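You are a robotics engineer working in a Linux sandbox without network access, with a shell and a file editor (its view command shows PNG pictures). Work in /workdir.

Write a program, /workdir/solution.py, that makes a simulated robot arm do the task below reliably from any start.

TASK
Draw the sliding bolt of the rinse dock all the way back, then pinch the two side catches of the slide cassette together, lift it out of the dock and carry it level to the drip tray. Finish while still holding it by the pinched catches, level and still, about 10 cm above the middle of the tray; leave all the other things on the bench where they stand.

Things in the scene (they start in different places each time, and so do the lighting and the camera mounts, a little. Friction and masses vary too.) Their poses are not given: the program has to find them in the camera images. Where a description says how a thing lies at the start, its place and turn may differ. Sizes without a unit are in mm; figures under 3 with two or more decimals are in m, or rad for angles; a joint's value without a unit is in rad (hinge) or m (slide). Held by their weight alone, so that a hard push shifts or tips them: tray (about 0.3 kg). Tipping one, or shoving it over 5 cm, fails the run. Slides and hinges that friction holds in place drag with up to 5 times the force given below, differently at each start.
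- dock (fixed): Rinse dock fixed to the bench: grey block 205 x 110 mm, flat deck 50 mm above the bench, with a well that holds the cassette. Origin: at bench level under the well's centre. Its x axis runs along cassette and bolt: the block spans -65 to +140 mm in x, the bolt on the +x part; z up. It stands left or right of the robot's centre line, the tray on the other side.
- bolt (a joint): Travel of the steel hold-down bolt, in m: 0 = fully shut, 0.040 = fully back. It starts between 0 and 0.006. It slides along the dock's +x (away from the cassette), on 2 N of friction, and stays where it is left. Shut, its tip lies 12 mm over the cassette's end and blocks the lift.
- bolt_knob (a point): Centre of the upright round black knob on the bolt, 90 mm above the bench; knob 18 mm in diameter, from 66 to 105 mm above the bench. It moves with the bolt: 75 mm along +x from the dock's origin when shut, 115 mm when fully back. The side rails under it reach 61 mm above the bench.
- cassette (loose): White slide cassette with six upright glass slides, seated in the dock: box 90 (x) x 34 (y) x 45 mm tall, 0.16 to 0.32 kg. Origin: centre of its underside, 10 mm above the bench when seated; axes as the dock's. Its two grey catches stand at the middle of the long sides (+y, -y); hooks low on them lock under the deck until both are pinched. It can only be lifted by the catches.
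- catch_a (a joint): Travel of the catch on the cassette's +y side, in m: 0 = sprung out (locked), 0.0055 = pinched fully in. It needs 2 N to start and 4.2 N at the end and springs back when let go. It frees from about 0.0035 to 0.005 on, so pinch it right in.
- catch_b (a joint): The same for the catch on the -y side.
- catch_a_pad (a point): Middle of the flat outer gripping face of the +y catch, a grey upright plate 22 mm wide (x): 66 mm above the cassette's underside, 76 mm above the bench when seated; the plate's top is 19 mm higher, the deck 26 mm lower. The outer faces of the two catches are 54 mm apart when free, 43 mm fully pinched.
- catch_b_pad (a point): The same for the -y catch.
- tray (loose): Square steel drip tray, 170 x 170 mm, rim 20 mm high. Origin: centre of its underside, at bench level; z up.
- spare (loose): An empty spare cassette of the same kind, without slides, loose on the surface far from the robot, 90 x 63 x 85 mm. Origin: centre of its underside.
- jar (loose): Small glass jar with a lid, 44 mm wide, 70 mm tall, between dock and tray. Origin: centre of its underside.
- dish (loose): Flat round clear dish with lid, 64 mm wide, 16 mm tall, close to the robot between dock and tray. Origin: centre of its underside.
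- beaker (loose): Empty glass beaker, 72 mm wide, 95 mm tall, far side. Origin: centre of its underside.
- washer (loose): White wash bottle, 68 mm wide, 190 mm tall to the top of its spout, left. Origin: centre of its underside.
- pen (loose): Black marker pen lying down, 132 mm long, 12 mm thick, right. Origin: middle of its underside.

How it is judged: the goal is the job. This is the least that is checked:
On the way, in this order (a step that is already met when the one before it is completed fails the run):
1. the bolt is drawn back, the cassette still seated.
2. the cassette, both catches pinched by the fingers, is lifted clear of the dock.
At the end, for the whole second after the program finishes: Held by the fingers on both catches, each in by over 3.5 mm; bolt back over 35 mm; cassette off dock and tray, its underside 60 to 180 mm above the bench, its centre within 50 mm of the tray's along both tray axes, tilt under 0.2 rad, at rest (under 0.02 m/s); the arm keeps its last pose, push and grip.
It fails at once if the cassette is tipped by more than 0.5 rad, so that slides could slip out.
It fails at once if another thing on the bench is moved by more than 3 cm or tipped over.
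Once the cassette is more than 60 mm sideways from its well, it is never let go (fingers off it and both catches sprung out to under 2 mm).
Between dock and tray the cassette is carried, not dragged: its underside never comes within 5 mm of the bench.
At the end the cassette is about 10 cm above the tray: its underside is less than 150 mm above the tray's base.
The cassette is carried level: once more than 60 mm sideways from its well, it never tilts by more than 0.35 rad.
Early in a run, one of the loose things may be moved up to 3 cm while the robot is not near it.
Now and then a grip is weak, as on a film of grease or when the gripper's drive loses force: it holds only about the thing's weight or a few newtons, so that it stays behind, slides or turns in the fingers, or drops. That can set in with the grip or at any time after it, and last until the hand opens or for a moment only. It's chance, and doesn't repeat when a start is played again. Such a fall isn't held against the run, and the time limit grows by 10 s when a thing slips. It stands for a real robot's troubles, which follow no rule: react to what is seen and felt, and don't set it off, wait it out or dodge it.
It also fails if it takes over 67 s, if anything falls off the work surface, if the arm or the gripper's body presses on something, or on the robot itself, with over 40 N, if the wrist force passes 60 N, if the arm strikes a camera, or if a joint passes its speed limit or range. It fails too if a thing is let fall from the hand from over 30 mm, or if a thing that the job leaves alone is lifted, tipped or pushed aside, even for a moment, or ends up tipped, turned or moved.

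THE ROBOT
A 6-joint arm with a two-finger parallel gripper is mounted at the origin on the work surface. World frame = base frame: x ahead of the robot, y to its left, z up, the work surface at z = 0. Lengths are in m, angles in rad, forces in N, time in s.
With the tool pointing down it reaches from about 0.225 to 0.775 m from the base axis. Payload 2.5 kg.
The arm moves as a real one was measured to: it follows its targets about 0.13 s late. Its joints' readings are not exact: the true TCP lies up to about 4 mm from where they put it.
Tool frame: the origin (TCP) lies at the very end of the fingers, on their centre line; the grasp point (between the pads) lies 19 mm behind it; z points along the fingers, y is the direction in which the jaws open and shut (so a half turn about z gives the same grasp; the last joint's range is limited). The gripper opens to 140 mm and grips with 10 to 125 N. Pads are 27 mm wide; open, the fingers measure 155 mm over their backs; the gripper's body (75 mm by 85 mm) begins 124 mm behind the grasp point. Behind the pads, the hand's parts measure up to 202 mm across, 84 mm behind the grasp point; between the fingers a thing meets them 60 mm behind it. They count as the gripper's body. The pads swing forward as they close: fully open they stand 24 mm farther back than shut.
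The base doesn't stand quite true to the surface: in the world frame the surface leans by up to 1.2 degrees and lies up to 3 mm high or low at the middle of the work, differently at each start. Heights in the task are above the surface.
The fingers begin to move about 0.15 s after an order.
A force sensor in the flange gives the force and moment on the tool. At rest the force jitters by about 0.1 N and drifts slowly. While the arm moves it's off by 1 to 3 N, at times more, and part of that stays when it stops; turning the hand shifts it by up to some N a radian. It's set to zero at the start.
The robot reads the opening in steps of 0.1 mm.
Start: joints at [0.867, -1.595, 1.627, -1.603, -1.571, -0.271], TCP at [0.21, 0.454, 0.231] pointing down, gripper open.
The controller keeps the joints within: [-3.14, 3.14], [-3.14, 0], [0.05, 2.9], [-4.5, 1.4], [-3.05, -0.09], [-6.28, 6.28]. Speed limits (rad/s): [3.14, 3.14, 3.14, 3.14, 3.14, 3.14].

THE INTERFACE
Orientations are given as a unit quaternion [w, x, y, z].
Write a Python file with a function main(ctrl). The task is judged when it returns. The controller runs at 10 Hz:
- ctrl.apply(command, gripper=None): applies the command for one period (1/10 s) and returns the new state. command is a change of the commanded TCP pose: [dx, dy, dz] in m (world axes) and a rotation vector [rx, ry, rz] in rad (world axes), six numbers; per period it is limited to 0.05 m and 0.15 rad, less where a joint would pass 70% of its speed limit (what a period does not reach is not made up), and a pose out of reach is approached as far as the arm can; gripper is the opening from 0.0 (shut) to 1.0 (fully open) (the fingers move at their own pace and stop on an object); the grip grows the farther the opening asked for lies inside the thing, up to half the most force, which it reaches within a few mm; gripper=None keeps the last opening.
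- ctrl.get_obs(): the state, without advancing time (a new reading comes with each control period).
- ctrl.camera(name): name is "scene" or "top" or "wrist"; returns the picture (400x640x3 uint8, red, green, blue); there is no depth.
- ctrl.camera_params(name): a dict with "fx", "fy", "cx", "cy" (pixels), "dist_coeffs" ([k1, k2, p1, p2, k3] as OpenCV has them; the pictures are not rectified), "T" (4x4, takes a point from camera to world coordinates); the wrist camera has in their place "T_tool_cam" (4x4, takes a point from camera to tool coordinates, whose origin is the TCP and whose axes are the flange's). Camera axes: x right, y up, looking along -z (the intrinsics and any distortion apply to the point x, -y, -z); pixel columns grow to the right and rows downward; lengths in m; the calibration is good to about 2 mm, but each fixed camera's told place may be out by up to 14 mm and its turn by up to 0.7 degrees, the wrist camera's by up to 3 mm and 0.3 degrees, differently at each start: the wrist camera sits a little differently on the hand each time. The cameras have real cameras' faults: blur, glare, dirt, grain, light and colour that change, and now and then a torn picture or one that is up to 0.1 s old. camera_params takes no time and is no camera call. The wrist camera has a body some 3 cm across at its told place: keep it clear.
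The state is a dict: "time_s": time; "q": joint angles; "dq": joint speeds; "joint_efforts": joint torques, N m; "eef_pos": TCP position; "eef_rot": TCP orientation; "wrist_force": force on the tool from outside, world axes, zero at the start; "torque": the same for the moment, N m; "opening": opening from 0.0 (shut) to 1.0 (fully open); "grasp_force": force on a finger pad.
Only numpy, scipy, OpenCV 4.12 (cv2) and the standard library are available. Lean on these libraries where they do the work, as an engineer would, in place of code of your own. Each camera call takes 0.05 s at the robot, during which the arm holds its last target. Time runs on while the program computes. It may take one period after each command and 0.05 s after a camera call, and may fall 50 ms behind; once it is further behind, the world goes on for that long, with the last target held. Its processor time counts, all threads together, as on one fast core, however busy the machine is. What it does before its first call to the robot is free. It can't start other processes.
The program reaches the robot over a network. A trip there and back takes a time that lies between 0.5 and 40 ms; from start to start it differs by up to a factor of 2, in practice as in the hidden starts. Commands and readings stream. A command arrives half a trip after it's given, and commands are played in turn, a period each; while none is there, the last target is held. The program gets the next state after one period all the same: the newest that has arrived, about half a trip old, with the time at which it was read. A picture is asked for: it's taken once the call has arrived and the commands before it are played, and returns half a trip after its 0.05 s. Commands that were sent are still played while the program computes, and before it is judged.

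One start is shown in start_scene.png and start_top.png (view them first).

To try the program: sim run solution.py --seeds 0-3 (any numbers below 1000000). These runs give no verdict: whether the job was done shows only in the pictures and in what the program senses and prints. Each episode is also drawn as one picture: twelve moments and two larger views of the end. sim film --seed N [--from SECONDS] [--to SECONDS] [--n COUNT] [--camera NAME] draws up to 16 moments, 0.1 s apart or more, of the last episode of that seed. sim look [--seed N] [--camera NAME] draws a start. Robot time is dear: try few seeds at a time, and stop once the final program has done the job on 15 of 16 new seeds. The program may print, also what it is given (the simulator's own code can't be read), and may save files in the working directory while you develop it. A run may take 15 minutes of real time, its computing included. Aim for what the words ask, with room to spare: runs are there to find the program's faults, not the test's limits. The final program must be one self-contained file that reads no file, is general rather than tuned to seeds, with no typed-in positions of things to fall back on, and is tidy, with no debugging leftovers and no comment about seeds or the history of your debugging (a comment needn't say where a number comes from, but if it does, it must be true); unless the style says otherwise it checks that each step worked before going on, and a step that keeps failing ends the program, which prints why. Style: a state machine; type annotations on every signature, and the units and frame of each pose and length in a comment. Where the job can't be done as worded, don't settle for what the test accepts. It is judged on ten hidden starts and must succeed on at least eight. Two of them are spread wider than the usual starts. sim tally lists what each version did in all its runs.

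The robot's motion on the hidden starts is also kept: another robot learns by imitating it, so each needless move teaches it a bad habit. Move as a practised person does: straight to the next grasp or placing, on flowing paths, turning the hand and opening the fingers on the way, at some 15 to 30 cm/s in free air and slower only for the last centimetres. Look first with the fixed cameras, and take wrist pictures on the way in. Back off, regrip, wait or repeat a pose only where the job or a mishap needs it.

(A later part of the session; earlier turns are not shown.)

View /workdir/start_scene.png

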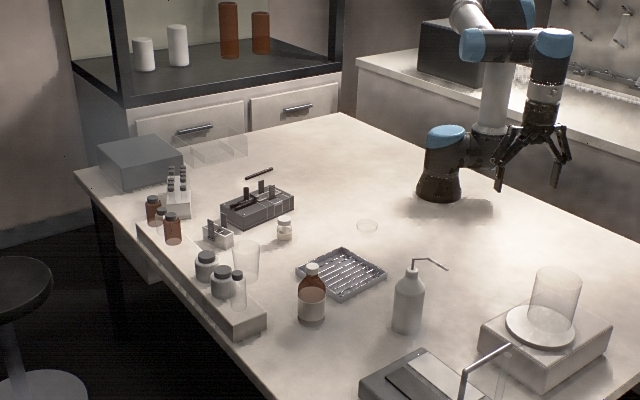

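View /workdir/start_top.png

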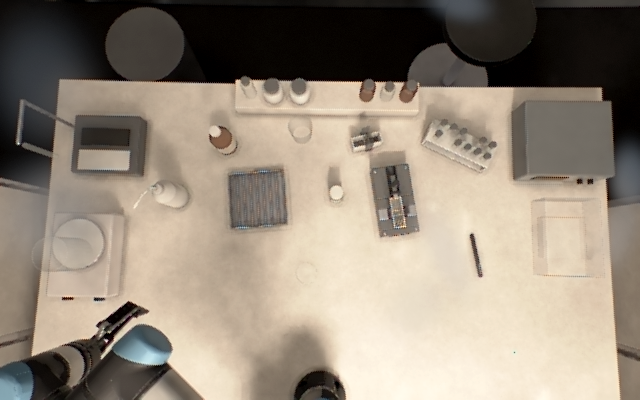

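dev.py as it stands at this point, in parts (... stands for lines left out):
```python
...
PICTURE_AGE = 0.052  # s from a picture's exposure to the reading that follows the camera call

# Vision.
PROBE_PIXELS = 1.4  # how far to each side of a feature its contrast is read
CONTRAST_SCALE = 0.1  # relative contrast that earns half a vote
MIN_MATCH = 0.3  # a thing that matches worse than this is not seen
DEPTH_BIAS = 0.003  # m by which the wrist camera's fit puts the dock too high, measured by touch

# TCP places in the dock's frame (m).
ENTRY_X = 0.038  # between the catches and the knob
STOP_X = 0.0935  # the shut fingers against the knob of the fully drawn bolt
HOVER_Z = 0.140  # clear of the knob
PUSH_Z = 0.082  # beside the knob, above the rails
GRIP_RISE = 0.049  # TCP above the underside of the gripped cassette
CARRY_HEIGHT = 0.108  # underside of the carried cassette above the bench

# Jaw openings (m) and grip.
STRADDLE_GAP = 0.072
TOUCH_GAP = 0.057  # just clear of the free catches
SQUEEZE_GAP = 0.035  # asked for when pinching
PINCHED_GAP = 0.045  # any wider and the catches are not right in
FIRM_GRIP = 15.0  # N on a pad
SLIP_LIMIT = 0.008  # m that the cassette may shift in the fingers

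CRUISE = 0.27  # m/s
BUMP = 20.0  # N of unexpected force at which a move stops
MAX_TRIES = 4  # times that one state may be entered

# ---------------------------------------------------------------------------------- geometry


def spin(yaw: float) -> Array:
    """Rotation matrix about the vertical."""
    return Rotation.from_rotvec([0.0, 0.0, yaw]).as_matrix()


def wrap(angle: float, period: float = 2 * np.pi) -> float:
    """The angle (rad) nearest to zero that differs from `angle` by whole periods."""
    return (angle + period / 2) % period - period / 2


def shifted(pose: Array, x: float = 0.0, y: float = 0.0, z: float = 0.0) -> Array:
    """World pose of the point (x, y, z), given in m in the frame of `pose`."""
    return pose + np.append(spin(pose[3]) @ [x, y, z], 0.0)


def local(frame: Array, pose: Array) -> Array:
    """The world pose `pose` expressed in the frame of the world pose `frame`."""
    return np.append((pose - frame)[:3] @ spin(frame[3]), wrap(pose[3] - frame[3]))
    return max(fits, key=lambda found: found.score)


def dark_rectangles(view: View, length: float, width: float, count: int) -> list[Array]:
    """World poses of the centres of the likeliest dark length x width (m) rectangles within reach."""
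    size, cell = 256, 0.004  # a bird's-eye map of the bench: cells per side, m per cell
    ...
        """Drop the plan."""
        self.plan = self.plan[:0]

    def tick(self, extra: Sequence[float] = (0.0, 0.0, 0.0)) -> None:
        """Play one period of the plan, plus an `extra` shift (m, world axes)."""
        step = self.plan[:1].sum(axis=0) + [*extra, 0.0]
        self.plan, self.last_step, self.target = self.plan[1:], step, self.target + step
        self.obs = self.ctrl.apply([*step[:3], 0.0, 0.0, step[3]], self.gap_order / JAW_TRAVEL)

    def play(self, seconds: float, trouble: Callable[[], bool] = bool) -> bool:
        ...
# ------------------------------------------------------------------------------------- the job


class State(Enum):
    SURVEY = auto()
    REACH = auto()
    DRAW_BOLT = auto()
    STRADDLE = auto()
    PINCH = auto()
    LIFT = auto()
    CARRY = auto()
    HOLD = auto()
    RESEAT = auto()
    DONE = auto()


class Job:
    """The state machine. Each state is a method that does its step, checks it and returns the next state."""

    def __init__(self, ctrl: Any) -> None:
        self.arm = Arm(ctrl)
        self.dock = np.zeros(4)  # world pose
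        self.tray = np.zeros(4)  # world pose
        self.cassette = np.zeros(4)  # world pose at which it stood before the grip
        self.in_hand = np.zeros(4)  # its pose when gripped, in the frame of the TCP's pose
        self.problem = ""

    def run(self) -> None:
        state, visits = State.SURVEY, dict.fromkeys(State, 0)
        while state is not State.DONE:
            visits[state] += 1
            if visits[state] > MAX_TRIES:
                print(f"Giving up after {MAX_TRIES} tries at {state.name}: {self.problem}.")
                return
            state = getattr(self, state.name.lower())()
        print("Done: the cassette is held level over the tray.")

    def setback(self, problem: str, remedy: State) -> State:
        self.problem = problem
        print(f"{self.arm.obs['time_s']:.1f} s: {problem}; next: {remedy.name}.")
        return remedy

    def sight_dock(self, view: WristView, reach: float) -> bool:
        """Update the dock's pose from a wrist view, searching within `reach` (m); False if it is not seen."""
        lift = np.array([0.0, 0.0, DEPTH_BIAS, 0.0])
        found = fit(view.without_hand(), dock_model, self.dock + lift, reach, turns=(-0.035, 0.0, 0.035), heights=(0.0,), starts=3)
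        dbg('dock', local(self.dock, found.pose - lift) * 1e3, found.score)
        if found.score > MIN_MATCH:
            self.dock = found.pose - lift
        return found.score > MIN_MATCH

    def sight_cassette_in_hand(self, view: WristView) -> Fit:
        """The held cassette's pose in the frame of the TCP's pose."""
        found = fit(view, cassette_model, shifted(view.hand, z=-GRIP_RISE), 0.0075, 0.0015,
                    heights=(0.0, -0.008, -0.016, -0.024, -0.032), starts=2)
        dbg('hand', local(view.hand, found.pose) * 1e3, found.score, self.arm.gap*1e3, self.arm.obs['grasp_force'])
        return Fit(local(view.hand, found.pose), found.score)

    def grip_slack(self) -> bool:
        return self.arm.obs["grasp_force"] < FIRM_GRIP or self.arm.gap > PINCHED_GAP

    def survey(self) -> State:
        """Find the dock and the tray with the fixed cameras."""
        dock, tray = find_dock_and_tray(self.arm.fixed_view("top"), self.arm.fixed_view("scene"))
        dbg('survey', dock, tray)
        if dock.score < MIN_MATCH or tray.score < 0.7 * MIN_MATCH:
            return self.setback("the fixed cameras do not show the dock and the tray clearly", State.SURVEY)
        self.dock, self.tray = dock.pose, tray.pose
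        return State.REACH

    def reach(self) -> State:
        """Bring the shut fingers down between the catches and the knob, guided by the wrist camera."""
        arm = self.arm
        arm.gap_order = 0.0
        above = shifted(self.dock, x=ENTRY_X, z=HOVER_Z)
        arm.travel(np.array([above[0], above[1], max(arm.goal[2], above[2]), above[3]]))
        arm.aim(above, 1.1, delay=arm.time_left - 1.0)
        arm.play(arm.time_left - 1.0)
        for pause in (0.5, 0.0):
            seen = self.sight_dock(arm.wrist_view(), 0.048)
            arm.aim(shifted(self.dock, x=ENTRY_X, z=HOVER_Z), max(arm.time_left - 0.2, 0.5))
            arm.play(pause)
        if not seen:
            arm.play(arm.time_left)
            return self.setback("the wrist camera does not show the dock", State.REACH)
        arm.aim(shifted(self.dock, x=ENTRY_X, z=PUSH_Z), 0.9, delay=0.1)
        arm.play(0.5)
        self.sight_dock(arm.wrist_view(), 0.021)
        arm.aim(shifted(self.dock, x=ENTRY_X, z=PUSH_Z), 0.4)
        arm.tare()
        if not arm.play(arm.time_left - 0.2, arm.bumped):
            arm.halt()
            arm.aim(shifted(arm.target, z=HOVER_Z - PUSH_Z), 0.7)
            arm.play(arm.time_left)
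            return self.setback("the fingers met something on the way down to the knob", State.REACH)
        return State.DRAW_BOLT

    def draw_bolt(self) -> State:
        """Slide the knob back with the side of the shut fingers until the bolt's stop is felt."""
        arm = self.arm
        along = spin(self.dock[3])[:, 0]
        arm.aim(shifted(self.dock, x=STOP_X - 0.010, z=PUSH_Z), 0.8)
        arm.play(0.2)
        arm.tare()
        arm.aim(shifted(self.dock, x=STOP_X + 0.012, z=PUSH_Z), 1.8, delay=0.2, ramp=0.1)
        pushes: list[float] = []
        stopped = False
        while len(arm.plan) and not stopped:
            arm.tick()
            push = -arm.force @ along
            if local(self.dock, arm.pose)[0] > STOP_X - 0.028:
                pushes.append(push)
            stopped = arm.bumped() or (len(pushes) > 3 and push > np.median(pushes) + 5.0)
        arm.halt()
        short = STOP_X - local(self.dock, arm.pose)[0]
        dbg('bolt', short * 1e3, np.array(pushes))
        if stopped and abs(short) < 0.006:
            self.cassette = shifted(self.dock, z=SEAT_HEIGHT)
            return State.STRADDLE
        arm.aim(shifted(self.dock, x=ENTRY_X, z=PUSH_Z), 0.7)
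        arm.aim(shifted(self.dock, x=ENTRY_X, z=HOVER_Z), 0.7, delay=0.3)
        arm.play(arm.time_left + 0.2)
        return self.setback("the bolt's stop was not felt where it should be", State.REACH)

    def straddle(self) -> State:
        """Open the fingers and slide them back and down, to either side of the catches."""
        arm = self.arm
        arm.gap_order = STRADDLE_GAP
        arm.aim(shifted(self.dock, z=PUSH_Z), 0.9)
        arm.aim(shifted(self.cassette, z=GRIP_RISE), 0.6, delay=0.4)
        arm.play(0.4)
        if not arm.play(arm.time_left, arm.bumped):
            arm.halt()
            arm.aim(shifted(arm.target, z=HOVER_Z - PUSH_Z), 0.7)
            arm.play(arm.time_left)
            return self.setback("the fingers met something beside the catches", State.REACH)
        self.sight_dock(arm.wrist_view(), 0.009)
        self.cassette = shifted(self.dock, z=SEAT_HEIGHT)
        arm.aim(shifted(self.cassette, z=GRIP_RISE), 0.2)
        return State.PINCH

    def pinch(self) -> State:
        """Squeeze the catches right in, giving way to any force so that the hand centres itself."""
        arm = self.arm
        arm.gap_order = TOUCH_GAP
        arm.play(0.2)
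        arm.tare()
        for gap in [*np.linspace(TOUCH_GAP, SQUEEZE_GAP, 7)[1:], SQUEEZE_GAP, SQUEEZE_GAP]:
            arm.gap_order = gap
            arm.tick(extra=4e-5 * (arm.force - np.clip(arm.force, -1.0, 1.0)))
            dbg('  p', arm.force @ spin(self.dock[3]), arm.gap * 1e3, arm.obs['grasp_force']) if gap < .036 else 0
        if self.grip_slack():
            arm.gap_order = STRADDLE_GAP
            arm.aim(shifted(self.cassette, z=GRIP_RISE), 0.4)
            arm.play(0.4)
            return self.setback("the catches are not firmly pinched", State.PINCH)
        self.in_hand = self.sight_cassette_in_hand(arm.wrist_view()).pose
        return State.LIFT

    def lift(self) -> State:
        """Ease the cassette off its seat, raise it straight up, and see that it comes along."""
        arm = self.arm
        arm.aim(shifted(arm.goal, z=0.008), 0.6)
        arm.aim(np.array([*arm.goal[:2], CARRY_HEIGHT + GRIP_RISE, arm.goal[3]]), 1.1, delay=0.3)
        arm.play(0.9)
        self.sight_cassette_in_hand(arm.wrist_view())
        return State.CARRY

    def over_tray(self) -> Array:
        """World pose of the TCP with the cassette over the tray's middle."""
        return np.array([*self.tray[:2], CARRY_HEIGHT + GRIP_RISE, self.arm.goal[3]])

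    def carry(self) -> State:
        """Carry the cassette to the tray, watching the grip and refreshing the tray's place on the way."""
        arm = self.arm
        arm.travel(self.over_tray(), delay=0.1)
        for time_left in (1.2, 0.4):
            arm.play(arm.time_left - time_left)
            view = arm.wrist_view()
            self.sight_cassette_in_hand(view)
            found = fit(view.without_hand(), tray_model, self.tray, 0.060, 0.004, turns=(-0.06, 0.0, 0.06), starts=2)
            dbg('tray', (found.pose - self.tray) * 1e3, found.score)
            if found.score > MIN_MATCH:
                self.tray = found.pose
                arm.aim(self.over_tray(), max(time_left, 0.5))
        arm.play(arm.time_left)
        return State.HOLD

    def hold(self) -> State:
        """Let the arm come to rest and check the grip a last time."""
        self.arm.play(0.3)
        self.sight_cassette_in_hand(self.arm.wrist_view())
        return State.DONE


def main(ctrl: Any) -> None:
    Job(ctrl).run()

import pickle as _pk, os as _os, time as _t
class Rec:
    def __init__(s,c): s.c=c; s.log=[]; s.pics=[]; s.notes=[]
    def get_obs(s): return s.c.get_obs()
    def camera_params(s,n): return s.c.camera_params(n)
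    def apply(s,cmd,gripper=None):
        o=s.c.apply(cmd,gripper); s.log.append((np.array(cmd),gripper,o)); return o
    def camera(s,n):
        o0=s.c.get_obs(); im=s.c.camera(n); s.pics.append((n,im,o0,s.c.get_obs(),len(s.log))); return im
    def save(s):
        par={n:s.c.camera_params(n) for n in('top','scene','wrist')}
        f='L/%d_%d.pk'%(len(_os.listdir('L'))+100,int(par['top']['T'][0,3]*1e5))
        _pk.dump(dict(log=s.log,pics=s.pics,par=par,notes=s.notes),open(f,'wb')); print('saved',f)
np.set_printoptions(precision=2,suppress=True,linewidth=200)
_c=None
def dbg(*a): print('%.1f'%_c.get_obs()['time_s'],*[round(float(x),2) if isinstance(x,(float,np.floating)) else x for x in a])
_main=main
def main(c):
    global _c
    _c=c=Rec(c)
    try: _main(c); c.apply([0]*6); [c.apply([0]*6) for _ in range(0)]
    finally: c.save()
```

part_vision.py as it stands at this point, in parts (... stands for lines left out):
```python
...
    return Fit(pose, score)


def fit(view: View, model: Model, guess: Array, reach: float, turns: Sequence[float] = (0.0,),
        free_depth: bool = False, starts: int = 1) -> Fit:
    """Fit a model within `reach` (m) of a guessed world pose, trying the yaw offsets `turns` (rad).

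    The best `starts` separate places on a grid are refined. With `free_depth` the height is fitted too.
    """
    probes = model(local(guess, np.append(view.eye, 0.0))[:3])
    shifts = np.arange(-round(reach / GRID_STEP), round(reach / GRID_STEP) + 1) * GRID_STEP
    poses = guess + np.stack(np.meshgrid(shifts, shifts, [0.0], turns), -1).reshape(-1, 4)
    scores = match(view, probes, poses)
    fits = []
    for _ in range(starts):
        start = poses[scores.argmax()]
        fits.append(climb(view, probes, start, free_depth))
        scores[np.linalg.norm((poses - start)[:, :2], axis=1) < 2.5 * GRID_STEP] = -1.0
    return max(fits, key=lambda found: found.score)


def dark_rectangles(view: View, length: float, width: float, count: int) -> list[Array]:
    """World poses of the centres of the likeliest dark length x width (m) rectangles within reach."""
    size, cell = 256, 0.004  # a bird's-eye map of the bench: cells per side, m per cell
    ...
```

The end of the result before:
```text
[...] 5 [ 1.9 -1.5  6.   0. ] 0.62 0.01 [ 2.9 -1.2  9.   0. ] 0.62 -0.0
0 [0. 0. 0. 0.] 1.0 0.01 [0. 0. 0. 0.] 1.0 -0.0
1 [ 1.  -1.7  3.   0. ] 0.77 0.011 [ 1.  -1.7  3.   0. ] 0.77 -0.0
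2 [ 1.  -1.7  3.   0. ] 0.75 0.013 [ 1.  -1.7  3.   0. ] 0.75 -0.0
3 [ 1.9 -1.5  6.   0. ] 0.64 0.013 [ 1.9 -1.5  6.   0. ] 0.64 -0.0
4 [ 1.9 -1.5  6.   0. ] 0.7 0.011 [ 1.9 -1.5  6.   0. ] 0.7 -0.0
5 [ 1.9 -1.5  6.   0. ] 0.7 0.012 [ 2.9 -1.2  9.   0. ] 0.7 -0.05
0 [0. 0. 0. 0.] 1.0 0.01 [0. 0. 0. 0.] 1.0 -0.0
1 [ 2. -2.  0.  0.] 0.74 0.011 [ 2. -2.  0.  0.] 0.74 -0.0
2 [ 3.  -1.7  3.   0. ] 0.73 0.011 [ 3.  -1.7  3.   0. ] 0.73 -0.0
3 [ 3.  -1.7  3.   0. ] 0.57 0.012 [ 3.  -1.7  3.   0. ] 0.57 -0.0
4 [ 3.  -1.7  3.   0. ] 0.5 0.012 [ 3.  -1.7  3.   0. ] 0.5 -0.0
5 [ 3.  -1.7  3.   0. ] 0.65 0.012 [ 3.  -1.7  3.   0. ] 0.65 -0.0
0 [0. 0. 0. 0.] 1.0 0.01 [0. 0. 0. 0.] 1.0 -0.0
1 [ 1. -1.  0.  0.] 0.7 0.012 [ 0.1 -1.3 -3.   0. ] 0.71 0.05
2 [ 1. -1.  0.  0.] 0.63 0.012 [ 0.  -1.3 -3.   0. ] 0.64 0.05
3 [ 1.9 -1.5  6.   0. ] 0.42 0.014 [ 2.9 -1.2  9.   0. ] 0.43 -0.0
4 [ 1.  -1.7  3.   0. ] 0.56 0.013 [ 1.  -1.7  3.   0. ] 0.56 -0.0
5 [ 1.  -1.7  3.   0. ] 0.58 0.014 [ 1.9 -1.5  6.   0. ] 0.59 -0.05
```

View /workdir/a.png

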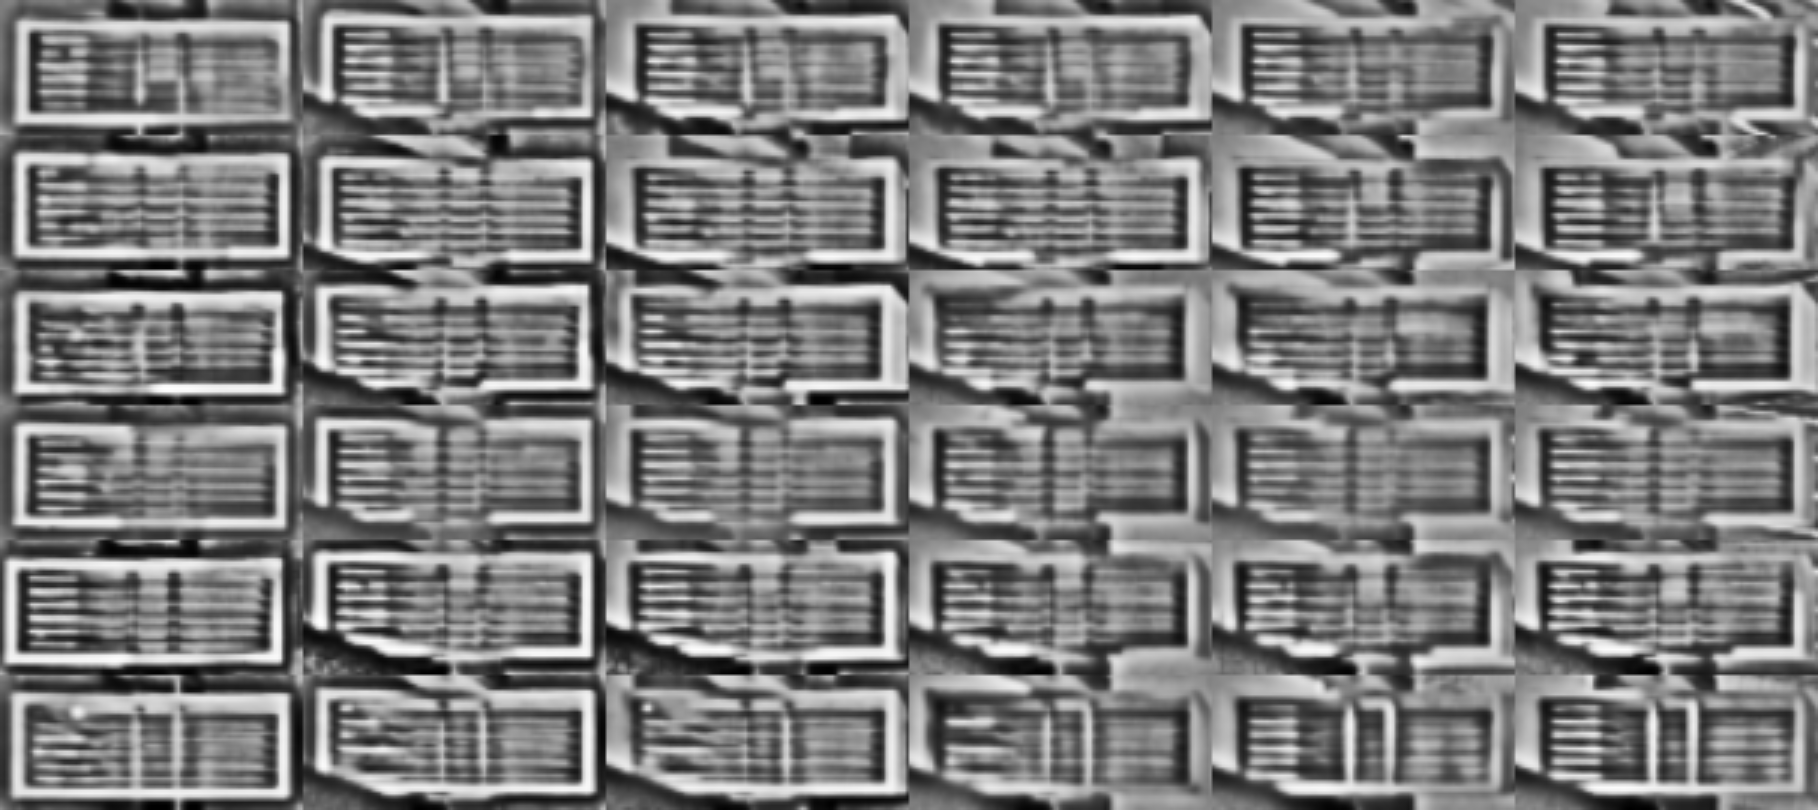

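```bash
cd /workdir; python3 - <<'E'
s=open('work.py').read()
a=s.index("class State(Enum)")
s=s[:a]+'''class State(Enum):
    SURVEY = auto()
    REACH = auto()
    DRAW_BOLT = auto()
    STRADDLE = auto()
    PINCH = auto()
    LIFT = auto()
    CARRY = auto()
    HOLD = auto()
    DONE = auto()
    # Only after a mishap:
    CHECK_GRIP = auto()
    RESEAT = auto()
    FETCH = auto()
    REALIGN = auto()


class Job:
    """The state machine. Each state is a method that does its step, checks it and returns the next state."""

    def __init__(self, ctrl: Any) -> None:
        self.arm = Arm(ctrl)
        self.dock = np.zeros(4)  # world pose
        self.tray = np.zeros(4)  # world pose
        self.surveyed_dock = self.surveyed_tray = Fit(np.zeros(4), 0.0)  # as the top camera has them
        self.cassette = np.zeros(4)  # world pose at which it stands, or is expected to
        self.portrait = np.zeros((0, 0), np.float32)  # the cassette's look from above
        self.finger_offset = 0.0  # m along the hand's x, from where the camera puts a thing to where the fingers find it
        self.seat_grip: Array | None = None  # world pose of the TCP gripping the seated cassette
        self.sag = 0.0  # m that the cassette has slid down in the fingers
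        self.problem = ""

    def run(self) -> None:
        state, visits = State.SURVEY, dict.fromkeys(State, 0)
        while state is not State.DONE:
            visits[state] += 1
            if visits[state] > MAX_TRIES:
                print(f"Giving up after {MAX_TRIES} tries at {state.name}: {self.problem}.")
                return
            state = getattr(self, state.name.lower())()
        print("Done: the cassette is held level over the tray.")

    def setback(self, problem: str, remedy: State) -> State:
        self.problem = problem
        print(f"{self.arm.obs['time_s']:.1f} s: {problem}; next: {remedy.name}.")
        return remedy

    # What is seen and felt.

    def sight_dock(self, view: WristView, reach: float) -> bool:
        """Update the dock's pose from a wrist view, searching within `reach` (m); False if it is not seen."""
        found = fit(view.without_hand(), dock_model, shifted(self.dock, z=DEPTH_BIAS), reach,
                    turns=(-0.035, 0.0, 0.035), free_depth=True, starts=3)
        dbg('dock', local(self.dock, shifted(found.pose, z=-DEPTH_BIAS)) * 1e3, found.score)
        if found.score > MIN_MATCH:
            self.dock = shifted(found.pose, z=-DEPTH_BIAS)
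        return found.score > MIN_MATCH

    def sight_tray(self) -> None:
        """Refresh the tray's pose with the top camera, less the error which that camera made on the dock."""
        first = self.surveyed_tray
        found = fit(self.arm.fixed_view("top"), tray_model, first.pose, 0.039, turns=(-0.1, 0.0, 0.1))
        self.tray = (found if found.score > 0.7 * first.score else first).pose.copy()
        self.tray[:2] += (self.dock - self.surveyed_dock.pose)[:2]
        dbg('tray top', (found.pose - first.pose) * 1e3, found.score, first.score)

    def sight_held(self, view: WristView) -> Fit:
        """The cassette between the fingers, which lets it slide along them and turn about the jaw axis."""
        guess = shifted(view.hand, x=-self.finger_offset, z=-GRIP_RISE)
        level = recognise(view, self.portrait, guess, (0.016, 0.005), np.arange(-0.039, 0.01, 0.003))
        turned = recognise(view, self.portrait, level.pose, (0.006, 0.002), np.arange(-0.016, 0.017, 0.004),
                           pitches=(-0.35, -0.25, -0.15, 0.15, 0.25, 0.35))
        found = turned if turned.score > level.score + 0.03 else level
        dbg('held', local(guess, found.pose) * 1e3, level.score, turned.score, turned.pitch, self.arm.gap*1e3, self.arm.obs['grasp_force'])
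        return found

    def grip_slack(self) -> bool:
        return self.arm.obs["grasp_force"] < FIRM_GRIP or self.arm.gap > PINCHED_GAP

    def hand_empty(self) -> bool:
        return self.arm.obs["grasp_force"] < 1.0 and self.arm.gap < PINCHED_GAP

    # Places for the TCP, as world poses.

    def at_catches(self) -> Array:
        return shifted(self.cassette, x=self.finger_offset, z=GRIP_RISE)

    def at_carry_height(self, place: Array) -> Array:
        """Above the world pose `place`, with the hand turned as it is."""
        return np.array([place[0], place[1], CARRY_HEIGHT + GRIP_RISE + self.sag, self.arm.goal[3]])

    def back_away(self) -> None:
        """Rise clear of whatever the fingers have met."""
        self.arm.halt()
        self.arm.aim(shifted(self.arm.target, z=0.06), 0.7)
        self.arm.play(self.arm.time_left)

    # The states.

    def survey(self) -> State:
        """Find the dock and the tray with the fixed cameras."""
        dock, tray = find_dock_and_tray(self.arm.fixed_view("top"), self.arm.fixed_view("scene"))
        dbg('survey', dock, tray)
        if dock.score < MIN_MATCH or tray.score < MIN_TRAY_MATCH:
            return self.setback("the fixed cameras do not show the dock and the tray clearly", State.SURVEY)
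        self.surveyed_dock, self.surveyed_tray, self.dock = dock, tray, dock.pose
        return State.REACH

    def reach(self) -> State:
        """Bring the shut fingers down between the catches and the knob, guided by the wrist camera."""
        arm = self.arm
        arm.gap_order = 0.0
        above = shifted(self.dock, x=ENTRY_X, z=HOVER_Z)
        arm.travel(np.array([above[0], above[1], max(arm.goal[2], above[2]), above[3]]))
        arm.aim(above, 1.1, delay=arm.time_left - 1.0)
        arm.play(arm.time_left - 1.0)
        seen = False
        for until_next_look in (0.5, 0.0):
            seen |= self.sight_dock(arm.wrist_view(), 0.048)
            arm.aim(shifted(self.dock, x=ENTRY_X, z=HOVER_Z), max(arm.time_left - 0.2, 0.5))
            arm.play(until_next_look)
        if not seen:
            arm.play(arm.time_left)
            return self.setback("the wrist camera does not show the dock", State.REACH)
        arm.aim(shifted(self.dock, x=ENTRY_X, z=PUSH_Z), 0.9, delay=0.1)
        arm.play(0.5)
        self.sight_dock(arm.wrist_view(), 0.024)
        arm.aim(shifted(self.dock, x=ENTRY_X, z=PUSH_Z), 0.4)
        arm.tare()
        if not arm.play(arm.time_left - 0.2, arm.bumped):
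            self.back_away()
            return self.setback("the fingers met something on the way down to the knob", State.REACH)
        return State.DRAW_BOLT

    def draw_bolt(self) -> State:
        """Slide the knob back with the side of the shut fingers until the bolt's stop is felt."""
        arm = self.arm
        along = spin(self.dock[3])[:, 0]
        arm.aim(shifted(self.dock, x=STOP_X - 0.013, z=PUSH_Z), 0.8)
        arm.aim(shifted(self.dock, x=STOP_X + 0.012, z=PUSH_Z), 2.0, delay=0.3, ramp=0.1)
        pushes: list[float] = []  # N, while the bolt slides
        stopped, overrun = False, -STOP_X  # m past the expected stop
        while arm.time_left and not stopped:
            arm.tick()
            push, overrun = -arm.force @ along, local(self.dock, arm.pose)[0] - STOP_X
            if overrun > -0.030:
                pushes.append(push)
            stopped = arm.bumped() or (overrun > -STOP_TOLERANCE and push > np.median(pushes) + STOP_FORCE)
        arm.halt()
        dbg('bolt', overrun * 1e3, np.array(pushes))
        if stopped and abs(overrun) < STOP_TOLERANCE:
            self.finger_offset = overrun
            return State.STRADDLE
        arm.aim(shifted(self.dock, x=ENTRY_X, z=PUSH_Z), 0.7)
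        arm.play(0.5)
        self.back_away()
        return self.setback("the bolt's stop was not felt where it should be", State.REACH)

    def straddle(self) -> State:
        """Open the fingers and slide them back and down, to either side of the catches."""
        arm = self.arm
        arm.gap_order = STRADDLE_GAP
        self.cassette = shifted(self.dock, z=SEAT_HEIGHT)
        arm.aim(shifted(self.dock, x=self.finger_offset, z=PUSH_Z), 0.9)
        arm.aim(self.at_catches(), 0.6, delay=0.4)
        arm.play(0.4)
        if not arm.play(arm.time_left, arm.bumped):
            self.back_away()
            return self.setback("the fingers met something beside the catches", State.REACH)
        self.sight_tray()
        view = arm.wrist_view()
        self.sight_dock(view, 0.009)
        self.cassette = shifted(self.dock, z=SEAT_HEIGHT)
        self.portrait = rim_plan(view, self.cassette, 0.0, (0.0, 0.0))
        arm.aim(self.at_catches(), 0.2)
        return State.PINCH

    def pinch(self) -> State:
        """Squeeze the catches right in, giving way to any force so that the hand centres itself."""
        arm = self.arm
        arm.gap_order = TOUCH_GAP
        arm.play(0.2)
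        arm.tare()
        for gap in [*np.linspace(TOUCH_GAP, SQUEEZE_GAP, 7)[1:], SQUEEZE_GAP, SQUEEZE_GAP]:
            arm.gap_order = gap
            arm.tick(shift=GIVE * (arm.force - np.clip(arm.force, -1.0, 1.0)))
        dbg('pinch', arm.force @ spin(self.dock[3]), local(self.at_catches(), arm.target)*1e3, arm.gap * 1e3, arm.obs['grasp_force'])
        if self.grip_slack():
            return self.setback("the catches are not firmly pinched", State.REALIGN)
        if self.seat_grip is None:
            self.seat_grip = arm.target
        self.sag = 0.0
        return State.LIFT

    def lift(self) -> State:
        """Ease the cassette off its seat, raise it straight up, and see that it comes along."""
        arm = self.arm
        start = arm.target
        arm.aim(shifted(start, z=0.008), 0.6)
        arm.aim(self.at_carry_height(start), 1.2, delay=0.3)
        if not arm.play(1.0, lambda: self.grip_slack() or arm.force[2] < -BUMP):
            if self.grip_slack():
                return self.setback("the grip went slack in the lift", State.CHECK_GRIP)
            arm.halt()
            arm.aim(start, 0.3)
            arm.play(0.3)
            arm.gap_order = STRADDLE_GAP
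            arm.play(0.4)
            self.back_away()
            return self.setback("something holds the cassette down", State.REACH)
        view = arm.wrist_view()
        if view.hand[2] - GRIP_RISE - self.sight_held(view).pose[2] > SAG_LIMIT:
            return self.setback("the cassette slid in the fingers in the lift", State.CHECK_GRIP)
        return State.CARRY

    def carry(self) -> State:
        """Carry the cassette level to its place over the tray, feeling the grip all the way."""
        arm = self.arm
        arm.aim(self.at_carry_height(arm.goal), max(arm.time_left, 0.4 + abs(self.at_carry_height(arm.goal)[2] - arm.goal[2]) / 0.1))
        arm.travel(self.at_carry_height(self.tray), delay=arm.time_left - 0.4)
        if not arm.play(arm.time_left + 0.2, self.grip_slack):
            return self.setback("the grip went slack on the way", State.CHECK_GRIP)
        return State.HOLD

    def hold(self) -> State:
        """With the arm at rest, check the grip and that the cassette is level over the tray's middle."""
        arm = self.arm
        view = arm.wrist_view()
        held = self.sight_held(view)
        tray = fit(view.without_hand(), tray_model, self.tray, 0.045, turns=(-0.06, 0.0, 0.06), starts=2)
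        dbg('tray', (tray.pose - held.pose) * 1e3, tray.score)
        sag = view.hand[2] - GRIP_RISE - held.pose[2]
        if not arm.play(PERIOD, self.grip_slack) or sag > self.sag + SAG_LIMIT or abs(held.pitch) > TILT_LIMIT:
            return self.setback("the cassette is not held as it was", State.CHECK_GRIP)
        if tray.score > SURE_MATCH and np.linalg.norm((tray.pose - held.pose)[:2]) > CENTRE_LIMIT:
            self.tray = tray.pose
            return self.setback("the tray is not where it was", State.CARRY)
        return State.DONE

    def check_grip(self) -> State:
        """Stop, and tell a cassette that has left the hand from a grip that still gives or holds again."""
        arm = self.arm
        self.cassette = arm.pose
        arm.brake()
        heights = []
        for _ in range(2):
            if not arm.play(0.3, self.hand_empty):
                return self.setback("the cassette has left the hand", State.FETCH)
            view = arm.wrist_view()
            held = self.sight_held(view)
            heights.append(view.hand[2] - held.pose[2])
            self.cassette = arm.pose
        self.sag = max(heights[1] - GRIP_RISE, 0.0)
        over_well = np.linalg.norm((arm.pose - self.seat_grip)[:2]) < 0.02
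        if self.grip_slack() or heights[1] - heights[0] > 0.005 or self.sag > (SAG_LIMIT if over_well else 2 * SAG_LIMIT):
            return self.setback("the grip does not hold", State.RESEAT)
        if abs(held.pitch) > TILT_LIMIT:
            for share in np.hanning(8)[1:-1] / np.hanning(8).sum():
                arm.tick(turn=-held.pitch * share * spin(arm.target[3])[:, 1])
        return self.setback("the grip holds again", State.CARRY)

    def reseat(self) -> State:
        """Put the cassette back in the dock, the only place where it may be let go for a fresh grip."""
        arm = self.arm
        if np.linalg.norm((arm.target - self.seat_grip)[:2]) > 0.005:
            arm.aim(self.at_carry_height(arm.goal), 0.6)
            arm.travel(np.array([*self.seat_grip[:2], arm.goal[2], self.seat_grip[3]]), delay=0.3)
        arm.aim(np.array([*self.seat_grip[:2], min(arm.goal[2], self.seat_grip[2] + self.sag + 0.048), self.seat_grip[3]]),
                0.7, delay=arm.time_left - 0.2)
        if not arm.play(arm.time_left, self.hand_empty):
            self.cassette = arm.pose
            return self.setback("the cassette has left the hand", State.FETCH)
        arm.tare()
        arm.aim(self.seat_grip, abs(arm.goal[2] - self.seat_grip[2]) / 0.022, ramp=0.1)
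        arm.play(arm.time_left, lambda: arm.force[2] > 6.0)
        arm.halt()
        self.cassette = shifted(arm.pose, x=-self.finger_offset, z=-GRIP_RISE - self.sag)
        return State.REALIGN

    def fetch(self) -> State:
        """Find the cassette under the place where it left the hand, and bring the open fingers over it."""
        arm = self.arm
        arm.brake()
        arm.gap_order, self.sag = SEARCH_GAP, 0.0
        below = np.array([*self.cassette[:2], 0.0, self.cassette[3]])
        arm.aim(shifted(below, z=HOVER_Z), 0.6)
        arm.play(arm.time_left + 0.2)
        view = arm.wrist_view()
        for turns in (np.arange(-0.48, 0.5, 0.06), np.arange(-np.pi, np.pi, 0.07)):
            found = recognise(view, self.portrait, below, (0.07, 0.08), (0.0, 0.015, 0.03, 0.045), turns)
            dbg('fetch', found, local(below, found.pose)*1e3)
            if found.score > MIN_LIKENESS:
                self.cassette = found.pose
                arm.gap_order = REGRIP_GAP
                arm.travel(shifted(self.at_catches(), z=0.055))
                arm.play(arm.time_left - 0.2)
                return State.REALIGN
        return self.setback("no upright cassette is seen under the hand", State.FETCH)

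    def realign(self) -> State:
        """With the fingers open, take a close look at the standing cassette and line up with its catches."""
        arm = self.arm
        arm.gap_order = REGRIP_GAP
        arm.play(0.4)
        found = recognise(arm.wrist_view(), self.portrait, self.cassette, (0.014, 0.010), np.arange(-0.024, 0.025, 0.006),
                          turns=(-0.06, -0.03, 0.0, 0.03, 0.06), pitches=(-0.2, 0.0, 0.2))
        dbg('realign', found, local(self.cassette, found.pose)*1e3)
        if found.score > MIN_LIKENESS:
            self.cassette = shifted(found.pose, x=0.02 * found.pitch)
            level_with_hand = np.array([*self.at_catches()[:2], arm.goal[2], self.cassette[3]])
            arm.aim(level_with_hand, 0.3)
            arm.aim(self.at_catches(), 0.3 + abs(arm.goal[2] - self.at_catches()[2]) / 0.08)
            arm.tare()
            arm.play(arm.time_left - 0.1, arm.bumped)
            if not arm.bumped():
                arm.gap_order = STRADDLE_GAP
                arm.tick()
                return State.PINCH
        self.back_away()
        return self.setback("the fingers could not be lined up with the catches", State.FETCH)


def main(ctrl: Any) -> None:
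    Job(ctrl).run()
'''
a=s.index("def fit("); b=s.index("def dark_rect")
s=s[:a]+'''def fit(view: View, model: Model, guess: Array, reach: float, turns: Sequence[float] = (0.0,),
        free_depth: bool = False, starts: int = 1) -> Fit:
    """Fit a model within `reach` (m) of a guessed world pose, trying the yaw offsets `turns` (rad).

    The best `starts` separate places on a grid are refined. With `free_depth` the height is fitted too.
    """
    probes = model(local(guess, np.append(view.eye, 0.0))[:3])
    shifts = np.arange(-round(reach / GRID_STEP), round(reach / GRID_STEP) + 1) * GRID_STEP
    poses = guess + np.stack(np.meshgrid(shifts, shifts, [0.0], turns), -1).reshape(-1, 4)
    scores = match(view, probes, poses)
    fits = []
    for _ in range(starts):
        start = poses[scores.argmax()]
        fits.append(climb(view, probes, start, free_depth))
        scores[np.linalg.norm((poses - start)[:, :2], axis=1) < 2.5 * GRID_STEP] = -1.0
    return max(fits, key=lambda found: found.score)


'''+s[b:]
s=s.replace('''extra: Sequence[float] = (0.0, 0.0, 0.0)) -> None:
        """Play one period of the plan, plus an `extra` shift (m, world axes)."""''','''shift: Sequence[float] = (0.0, 0.0, 0.0), turn: Sequence[float] = (0.0, 0.0, 0.0)) -> None:
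        """Play one period of the plan, plus a `shift` (m) and a `turn` (rotation vector, rad) in world axes."""''').replace("[*extra, 0.0]","[*shift, 0.0]").replace("[*step[:3], 0.0, 0.0, step[3]]","[*step[:3], *np.add(turn, (0.0, 0.0, step[3]))]")
a=s.index("# Vision."); b=s.index("# -------")
s=s[:a]+'''# Vision.
PROBE_PIXELS = 1.4  # how far to each side of a feature its contrast is read
CONTRAST_SCALE = 0.1  # relative contrast that earns half a vote
GRID_STEP = 0.003  # m between the places that a search tries
PLAN_CELL = 0.001  # m per pixel of the cassette's portrait
MIN_MATCH = 0.3  # a dock that matches its model worse than this is not seen
MIN_TRAY_MATCH = 0.2  # lower, because glare can wash the steel tray out
SURE_MATCH = 0.45
MIN_LIKENESS = 0.35  # correlation of the cassette with its portrait
DEPTH_BIAS = 0.003  # m by which the wrist camera's fit puts the dock too high, measured by touch

# Places of the TCP (m): x in the dock's frame, z above the bench.
ENTRY_X = 0.038  # between the catches and the knob
STOP_X = 0.0925  # the shut fingers against the knob of the fully drawn bolt
STOP_TOLERANCE = 0.007
HOVER_Z = 0.140  # clear of the knob
PUSH_Z = 0.082  # beside the knob, above the rails
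GRIP_RISE = 0.049  # above the underside of the gripped cassette

# The carried cassette.
CARRY_HEIGHT = 0.110  # m from the bench to its underside
SAG_LIMIT = 0.012  # m that it may slide down in the fingers
TILT_LIMIT = 0.12  # rad
CENTRE_LIMIT = 0.022  # m from the tray's middle at the end

# Jaw openings (m).
SEARCH_GAP = 0.120  # out of the wrist camera's way
REGRIP_GAP = 0.085
STRADDLE_GAP = 0.072
TOUCH_GAP = 0.057  # just clear of the free catches
PINCHED_GAP = 0.045  # any wider and the catches are not right in
SQUEEZE_GAP = 0.035  # asked for when pinching

# Forces (N).
FIRM_GRIP = 15.0  # on a pad
STOP_FORCE = 6.0  # rise over the bolt's drag that marks its stop
BUMP = 20.0  # unexpected force at which a move stops

GIVE = 4e-5  # m per period that the hand gives way for each N while it pinches
CRUISE = 0.27  # m/s
MAX_TRIES = 5  # times that one state may be entered


'''+s[b:]
open('work.py','w').write(s)
E
cat > tail.py <<'E'
np.set_printoptions(precision=2,suppress=True,linewidth=200)
_c=None
def dbg(*a): print('%.1f'%_c.get_obs()['time_s'],*[round(float(x),2) if isinstance(x,(float,np.floating)) else x for x in a])
_main=main
class Faulty(Rec):
    # FAULT=(kind, ticks after firm grip, duration)
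    n=None; over=False
    def apply(s,cmd,gripper=None):
        o=s.c.get_obs()
        if s.n is None and o['grasp_force']>30 and o['opening']>.2: s.n=0
        if s.n is not None and FAULT and not s.over:
            s.n+=1; kind,t0,dur=FAULT
            if s.n>=t0:
                if gripper>.4 or s.n>=t0+dur: s.over=True
                elif kind=='drop': gripper=.056/.14
                elif kind=='weak': gripper=.0475/.14
        return Rec.apply(s,cmd,gripper)
def main(c):
    global _c,FAULT
    FAULT=FAULTS.get(int(c.camera_params('top')['T'][0,3]*1e5))
    _c=c=Faulty(c); print('fault',FAULT)
    try: _main(c)
    finally: c.save()
E
cat > mk.sh <<'E'
(cat work.py rec.py tail.py; echo "FAULTS=$1") > dev.py
E
sh mk.sh "{42116:('drop',22,2),41378:('drop',34,2),40740:('weak',20,999),39919:('drop',6,2)}"; sim run dev.py --seeds 0-3
```

```text
seed 0: ran (26.96 s, 1.9 s of it while the program computed)
  peaks (forces smoothed over 0.04 s; joint_speed as a share of its limit): {'wrist_N': 29.23, 'joint_speed': 0.33}
  printed:
    fault ('drop', 22, 2)
    0.5 survey Fit(pose=array([ 0.5 ,  0.25,  0.  , -0.4 ]), score=0.4183776161887429, pitch=0.0) Fit(pose=array([ 0.41, -0.18,  0.  ,  0.09]), score=0.6227000180412742, pitch=0.0)
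    1.8 dock [-6.81 -7.71  2.4   8.  ] 0.58
    2.4 dock [-2.56  1.28  4.8   8.  ] 0.6
    3.0 dock [ 0.3  -0.83  1.2   4.  ] 0.52
    5.1 bolt 2.39 [ 6.92  7.4   6.21  6.44  6.48  7.74  6.76  7.51  7.29  7.39  6.87  7.66 18.58]
    6.2 tray top [  4.2 -26.2   0.  -16. ] 0.62 0.62
    6.3 dock [-1.06  0.2  -4.8  -4.  ] 0.66
    7.3 pinch [0.62 1.48 5.39] [-0.34 -0.14  2.24  0.  ] 36.71 44.81
    8.3 held [ 1.99 -0.75  3.    0.  ] 0.68 0.69 0.15 36.59 43.95
    9.6 s: the grip went slack on the way; next: CHECK_GRIP.
    9.8 s: the cassette has left the hand; next: FETCH.
    10.8 fetch Fit(pose=array([ 0.47,  0.12,  0.04, -0.86]), score=0.3047720491886139, pitch=0.0) [ -16.35   72.8    45.   -480.  ]
    11.6 fetch Fit(pose=array([0.44, 0.  , 0.  , 2.08]), score=0.4432482123374939, pitch=0.0) [  -0.09  -47.63    0.   2458.41]
    14.9 realign Fit(pose=array([ 0.45, -0.01, -0.03,  2.14]), score=0.29887574911117554, pitch=-0.2) [-20.05  -2.41 -26.78  60.  ]
    15.6 s: the fingers could not be lined up with the catches; next: FETCH.
    16.7 fetch Fit(pose=array([ 0.45, -0.01,  0.04,  2.2 ]), score=0.3986768424510956, pitch=0.0) [-15.22  -3.44  45.   120.  ]
    17.7 realign Fit(pose=array([ 0.44, -0.01,  0.06,  2.23]), score=0.4389548897743225, pitch=0.0) [ 1.77  1.1  18.   30.  ]
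    19.5 pinch [ 0.35 -0.27 -0.02] [ 0.  0.  0. -0.] 35.0 0.0
    19.5 s: the catches are not firmly pinched; next: REALIGN.
    20.1 realign Fit(pose=array([ 0.45, -0.02,  0.04,  2.26]), score=0.42913734912872314, pitch=0.0) [-12.94  -0.13 -24.    30.  ]
    21.7 pinch [-0.27  0.15  0.28] [0. 0. 0. 0.] 35.0 0.0
    21.7 s: the catches are not firmly pinched; next: REALIGN.
    22.3 realign Fit(pose=array([ 0.45, -0.02,  0.03,  2.26]), score=0.4473285675048828, pitch=-0.2) [ -1.98   0.01 -11.6    0.  ]
    23.7 pinch [-0.23 -1.04  0.12] [0. 0. 0. 0.] 35.0 0.0
    23.7 s: the catches are not firmly pinched; next: REALIGN.
    24.2 realign Fit(pose=array([ 0.45, -0.02,  0.02,  2.26]), score=0.4389144480228424, pitch=-0.2) [  1.94   0.01 -10.81   0.  ]
    25.6 pinch [ 0.23  1.79 -0.82] [ 0.05 -0.19 -0.    0.  ] 35.0 0.63
    25.6 s: the catches are not firmly pinched; next: REALIGN.
    Giving up after 5 tries at REALIGN: the catches are not firmly pinched.
    saved L/109_42116.pk
seed 1: ran (23.99 s, 0.82 s of it while the program computed)
  peaks (forces smoothed over 0.04 s; joint_speed as a share of its limit): {'wrist_N': 19.22, 'joint_speed': 0.26}
  printed:
    fault ('drop', 34, 2)
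    0.4 survey Fit(pose=array([ 0.56, -0.19,  0.  ,  0.36]), score=0.4663658637505073, pitch=0.0) Fit(pose=array([ 0.36,  0.3 ,  0.  , -0.01]), score=0.6597417943617877, pitch=0.0)
    2.9 dock [  6.18 -23.    -4.8   12.  ] 0.52
    3.5 dock [-0.14  2.1   6.   -8.  ] 0.55
    4.0 dock [-0.51 -1.75 -2.4   0.  ] 0.55
    6.0 bolt 1.54 [ 5.77  5.08  3.59  3.76  4.97  5.09  4.43  5.1   5.17  4.96  5.13 14.34]
    7.1 tray top [ 30.8 -10.8   0.  -40. ] 0.72 0.66
    7.2 dock [-0.52 -0.23  0.   -4.  ] 0.7
    8.2 pinch [1.33 0.29 8.67] [0.02 0.07 1.59 0.  ] 36.71 44.51
    9.2 held [ 0.02  1.75 -3.    0.  ] 0.66 0.68 0.15 36.59 43.23
    11.6 s: the grip went slack on the way; next: CHECK_GRIP.
    11.9 s: the cassette has left the hand; next: FETCH.
    12.9 fetch Fit(pose=array([ 0.44,  0.3 ,  0.03, -0.06]), score=0.49163565039634705, pitch=0.0) [  39.87   34.11   30.   -420.  ]
    14.3 realign Fit(pose=array([ 0.44,  0.3 ,  0.04, -0.03]), score=0.503547728061676, pitch=-0.2) [ 8.92  3.97 13.19 30.  ]
    16.1 pinch [-0.17 -0.32  0.02] [ 0. -0.  0.  0.] 35.0 0.0
    16.1 s: the catches are not firmly pinched; next: REALIGN.
    16.6 realign Fit(pose=array([ 0.44,  0.3 ,  0.04, -0.03]), score=0.4752759039402008, pitch=0.2) [ 3.93  2.51 -7.19  0.  ]
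    18.0 pinch [ 0.08 -0.32  0.38] [-0. -0.  0.  0.] 35.0 0.0
    18.0 s: the catches are not firmly pinched; next: REALIGN.
    18.6 realign Fit(pose=array([0.45, 0.3 , 0.02, 0.  ]), score=0.4767962694168091, pitch=-0.2) [ -1.94  -0.93 -11.6   30.  ]
    20.0 pinch [ 0.55 -0.1   0.14] [-0. -0.  0.  0.] 35.0 0.0
    20.0 s: the catches are not firmly pinched; next: REALIGN.
    20.5 realign Fit(pose=array([ 0.44,  0.3 ,  0.02, -0.06]), score=0.42204418778419495, pitch=0.2) [  1.04   0.94  -0.2  -60.  ]
    21.8 pinch [-0.02 -0.56  0.37] [-0. -0.  0.  0.] 35.0 0.0
    21.8 s: the catches are not firmly pinched; next: REALIGN.
    22.4 realign Fit(pose=array([ 0.45,  0.3 ,  0.02, -0.03]), score=0.4868990182876587, pitch=-0.2) [-0.95 -1.03 -0.2  30.  ]
    Giving up after 5 tries at PINCH: the catches are not firmly pinched.
    saved L/108_41378.pk
seed 2: ran (21.24 s, 0.55 s of it while the program computed)
  peaks (forces smoothed over 0.04 s; joint_speed as a share of its limit): {'wrist_N': 19.12, 'joint_speed': 0.16}
  printed:
    fault ('weak', 20, 999)
    0.4 survey Fit(pose=array([ 0.6 ,  0.21,  0.  , -0.34]), score=0.5046609655603186, pitch=0.0) Fit(pose=array([ 0.49, -0.24,  0.  , -0.15]), score=0.7797317504882812, pitch=0.0)
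    2.0 dock [-12.49  -6.9    3.6   12.  ] 0.51
    2.7 dock [-0.37 -0.66 -1.2   4.  ] 0.5
    3.3 dock [-0.01 -0.06  1.2  -4.  ] 0.48
    5.3 bolt 2.06 [ 4.94  1.35  2.83  2.94  2.74  2.81  2.49  1.99  2.96  3.03  2.86 10.31]
    6.3 tray top [ 15.4  10.8   0.  -20. ] 0.76 0.78
    6.4 dock [ 0.12  0.1  -2.4   0.  ] 0.6
    7.4 pinch [0.73 1.22 6.22] [-0.18 -0.06  2.06  0.  ] 36.71 44.37
    8.5 held [-0. -1.  0.  0.] 0.77 0.75 0.15 36.59 43.49
    9.6 s: the grip went slack on the way; next: CHECK_GRIP.
    10.0 held [ 0.98 -1.75  3.    0.  ] 0.76 0.74 -0.15 47.54 3.2
    10.3 held [-0. -1.  0.  0.] 0.76 0.73 0.15 47.54 3.2
    10.3 s: the grip does not hold; next: RESEAT.
    14.8 realign Fit(pose=array([ 0.58,  0.2 ,  0.03, -0.33]), score=0.8385617733001709, pitch=0.0) [-0. -1. -0.  0.]
    16.1 pinch [-0.56  3.99 -1.15] [-0.12  0.52  0.5   0.  ] 36.59 43.66
    17.2 held [-0. -1.  0.  0.] 0.72 0.73 0.15 36.59 43.65
    19.8 held [-0. -1.  0.  0.] 0.7 0.7 0.15 36.59 43.64
    19.8 tray [   2.31   -8.69 -109.77  147.72] 0.63
    Done: the cassette is held level over the tray.
    saved L/107_40740.pk
seed 3: ran (18.14 s, 0.57 s of it while the program computed)
  peaks (forces smoothed over 0.04 s; joint_speed as a share of its limit): {'wrist_N': 40.36, 'joint_speed': 0.24}
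  printed:
    fault ('drop', 6, 2)
    0.4 survey Fit(pose=array([ 0.47, -0.24,  0.  ,  0.07]), score=0.47122113116375813, pitch=0.0) Fit(pose=array([ 0.51,  0.18,  0.  , -0.15]), score=0.535059928894043, pitch=0.0)
    3.0 dock [ 4.33  9.56 -3.6  -8.  ] 0.52
    3.6 dock [-0.19  0.67  4.8  -3.  ] 0.46
    4.2 dock [-0.12 -2.7  -1.2  19.  ] 0.47
    5.9 bolt -2.28 [ 4.85  5.52  3.76  4.46  4.44  4.05  4.15  7.45 17.73]
    7.0 tray top [21.  -7.4  0.   0. ] 0.59 0.54
    7.1 dock [-0.85  0.56 -3.6  -8.  ] 0.6
    8.1 pinch [0.7  0.41 6.45] [-0.2   0.19  2.11  0.  ] 36.59 43.14
    8.8 s: the grip went slack in the lift; next: CHECK_GRIP.
    9.2 held [ -2.17  -0.72 -33.     0.  ] 0.77 0.73 -0.15 36.02 29.13
    9.5 held [ -2.18  -0.71 -33.     0.  ] 0.77 0.73 -0.15 36.02 29.13
    9.5 s: the grip does not hold; next: RESEAT.
    11.5 realign Fit(pose=array([ 0.48, -0.23,  0.01,  0.07]), score=0.869570791721344, pitch=0.0) [-0.36 -0.56  6.    0.  ]
    13.1 pinch [-0.4   1.25  6.5 ] [-0.37  0.29  2.13  0.  ] 36.59 42.93
    14.2 held [ 0.07 -1.25 -3.    0.  ] 0.67 0.66 -0.25 36.59 41.79
    16.7 held [ 0. -1.  0.  0.] 0.66 0.65 -0.25 36.59 41.76
    16.7 tray [  -0.94    3.72 -109.72 -199.4 ] 0.71
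    Done: the cassette is held level over the tray.
    saved L/106_39919.pk
seed 0 drawn, picture: /workdir/pics/film_25_0.png
seed 1 drawn, picture: /workdir/pics/film_25_1.png
seed 2 drawn, picture: /workdir/pics/film_25_2.png
seed 3 drawn, picture: /workdir/pics/film_25_3.png
4 run
```

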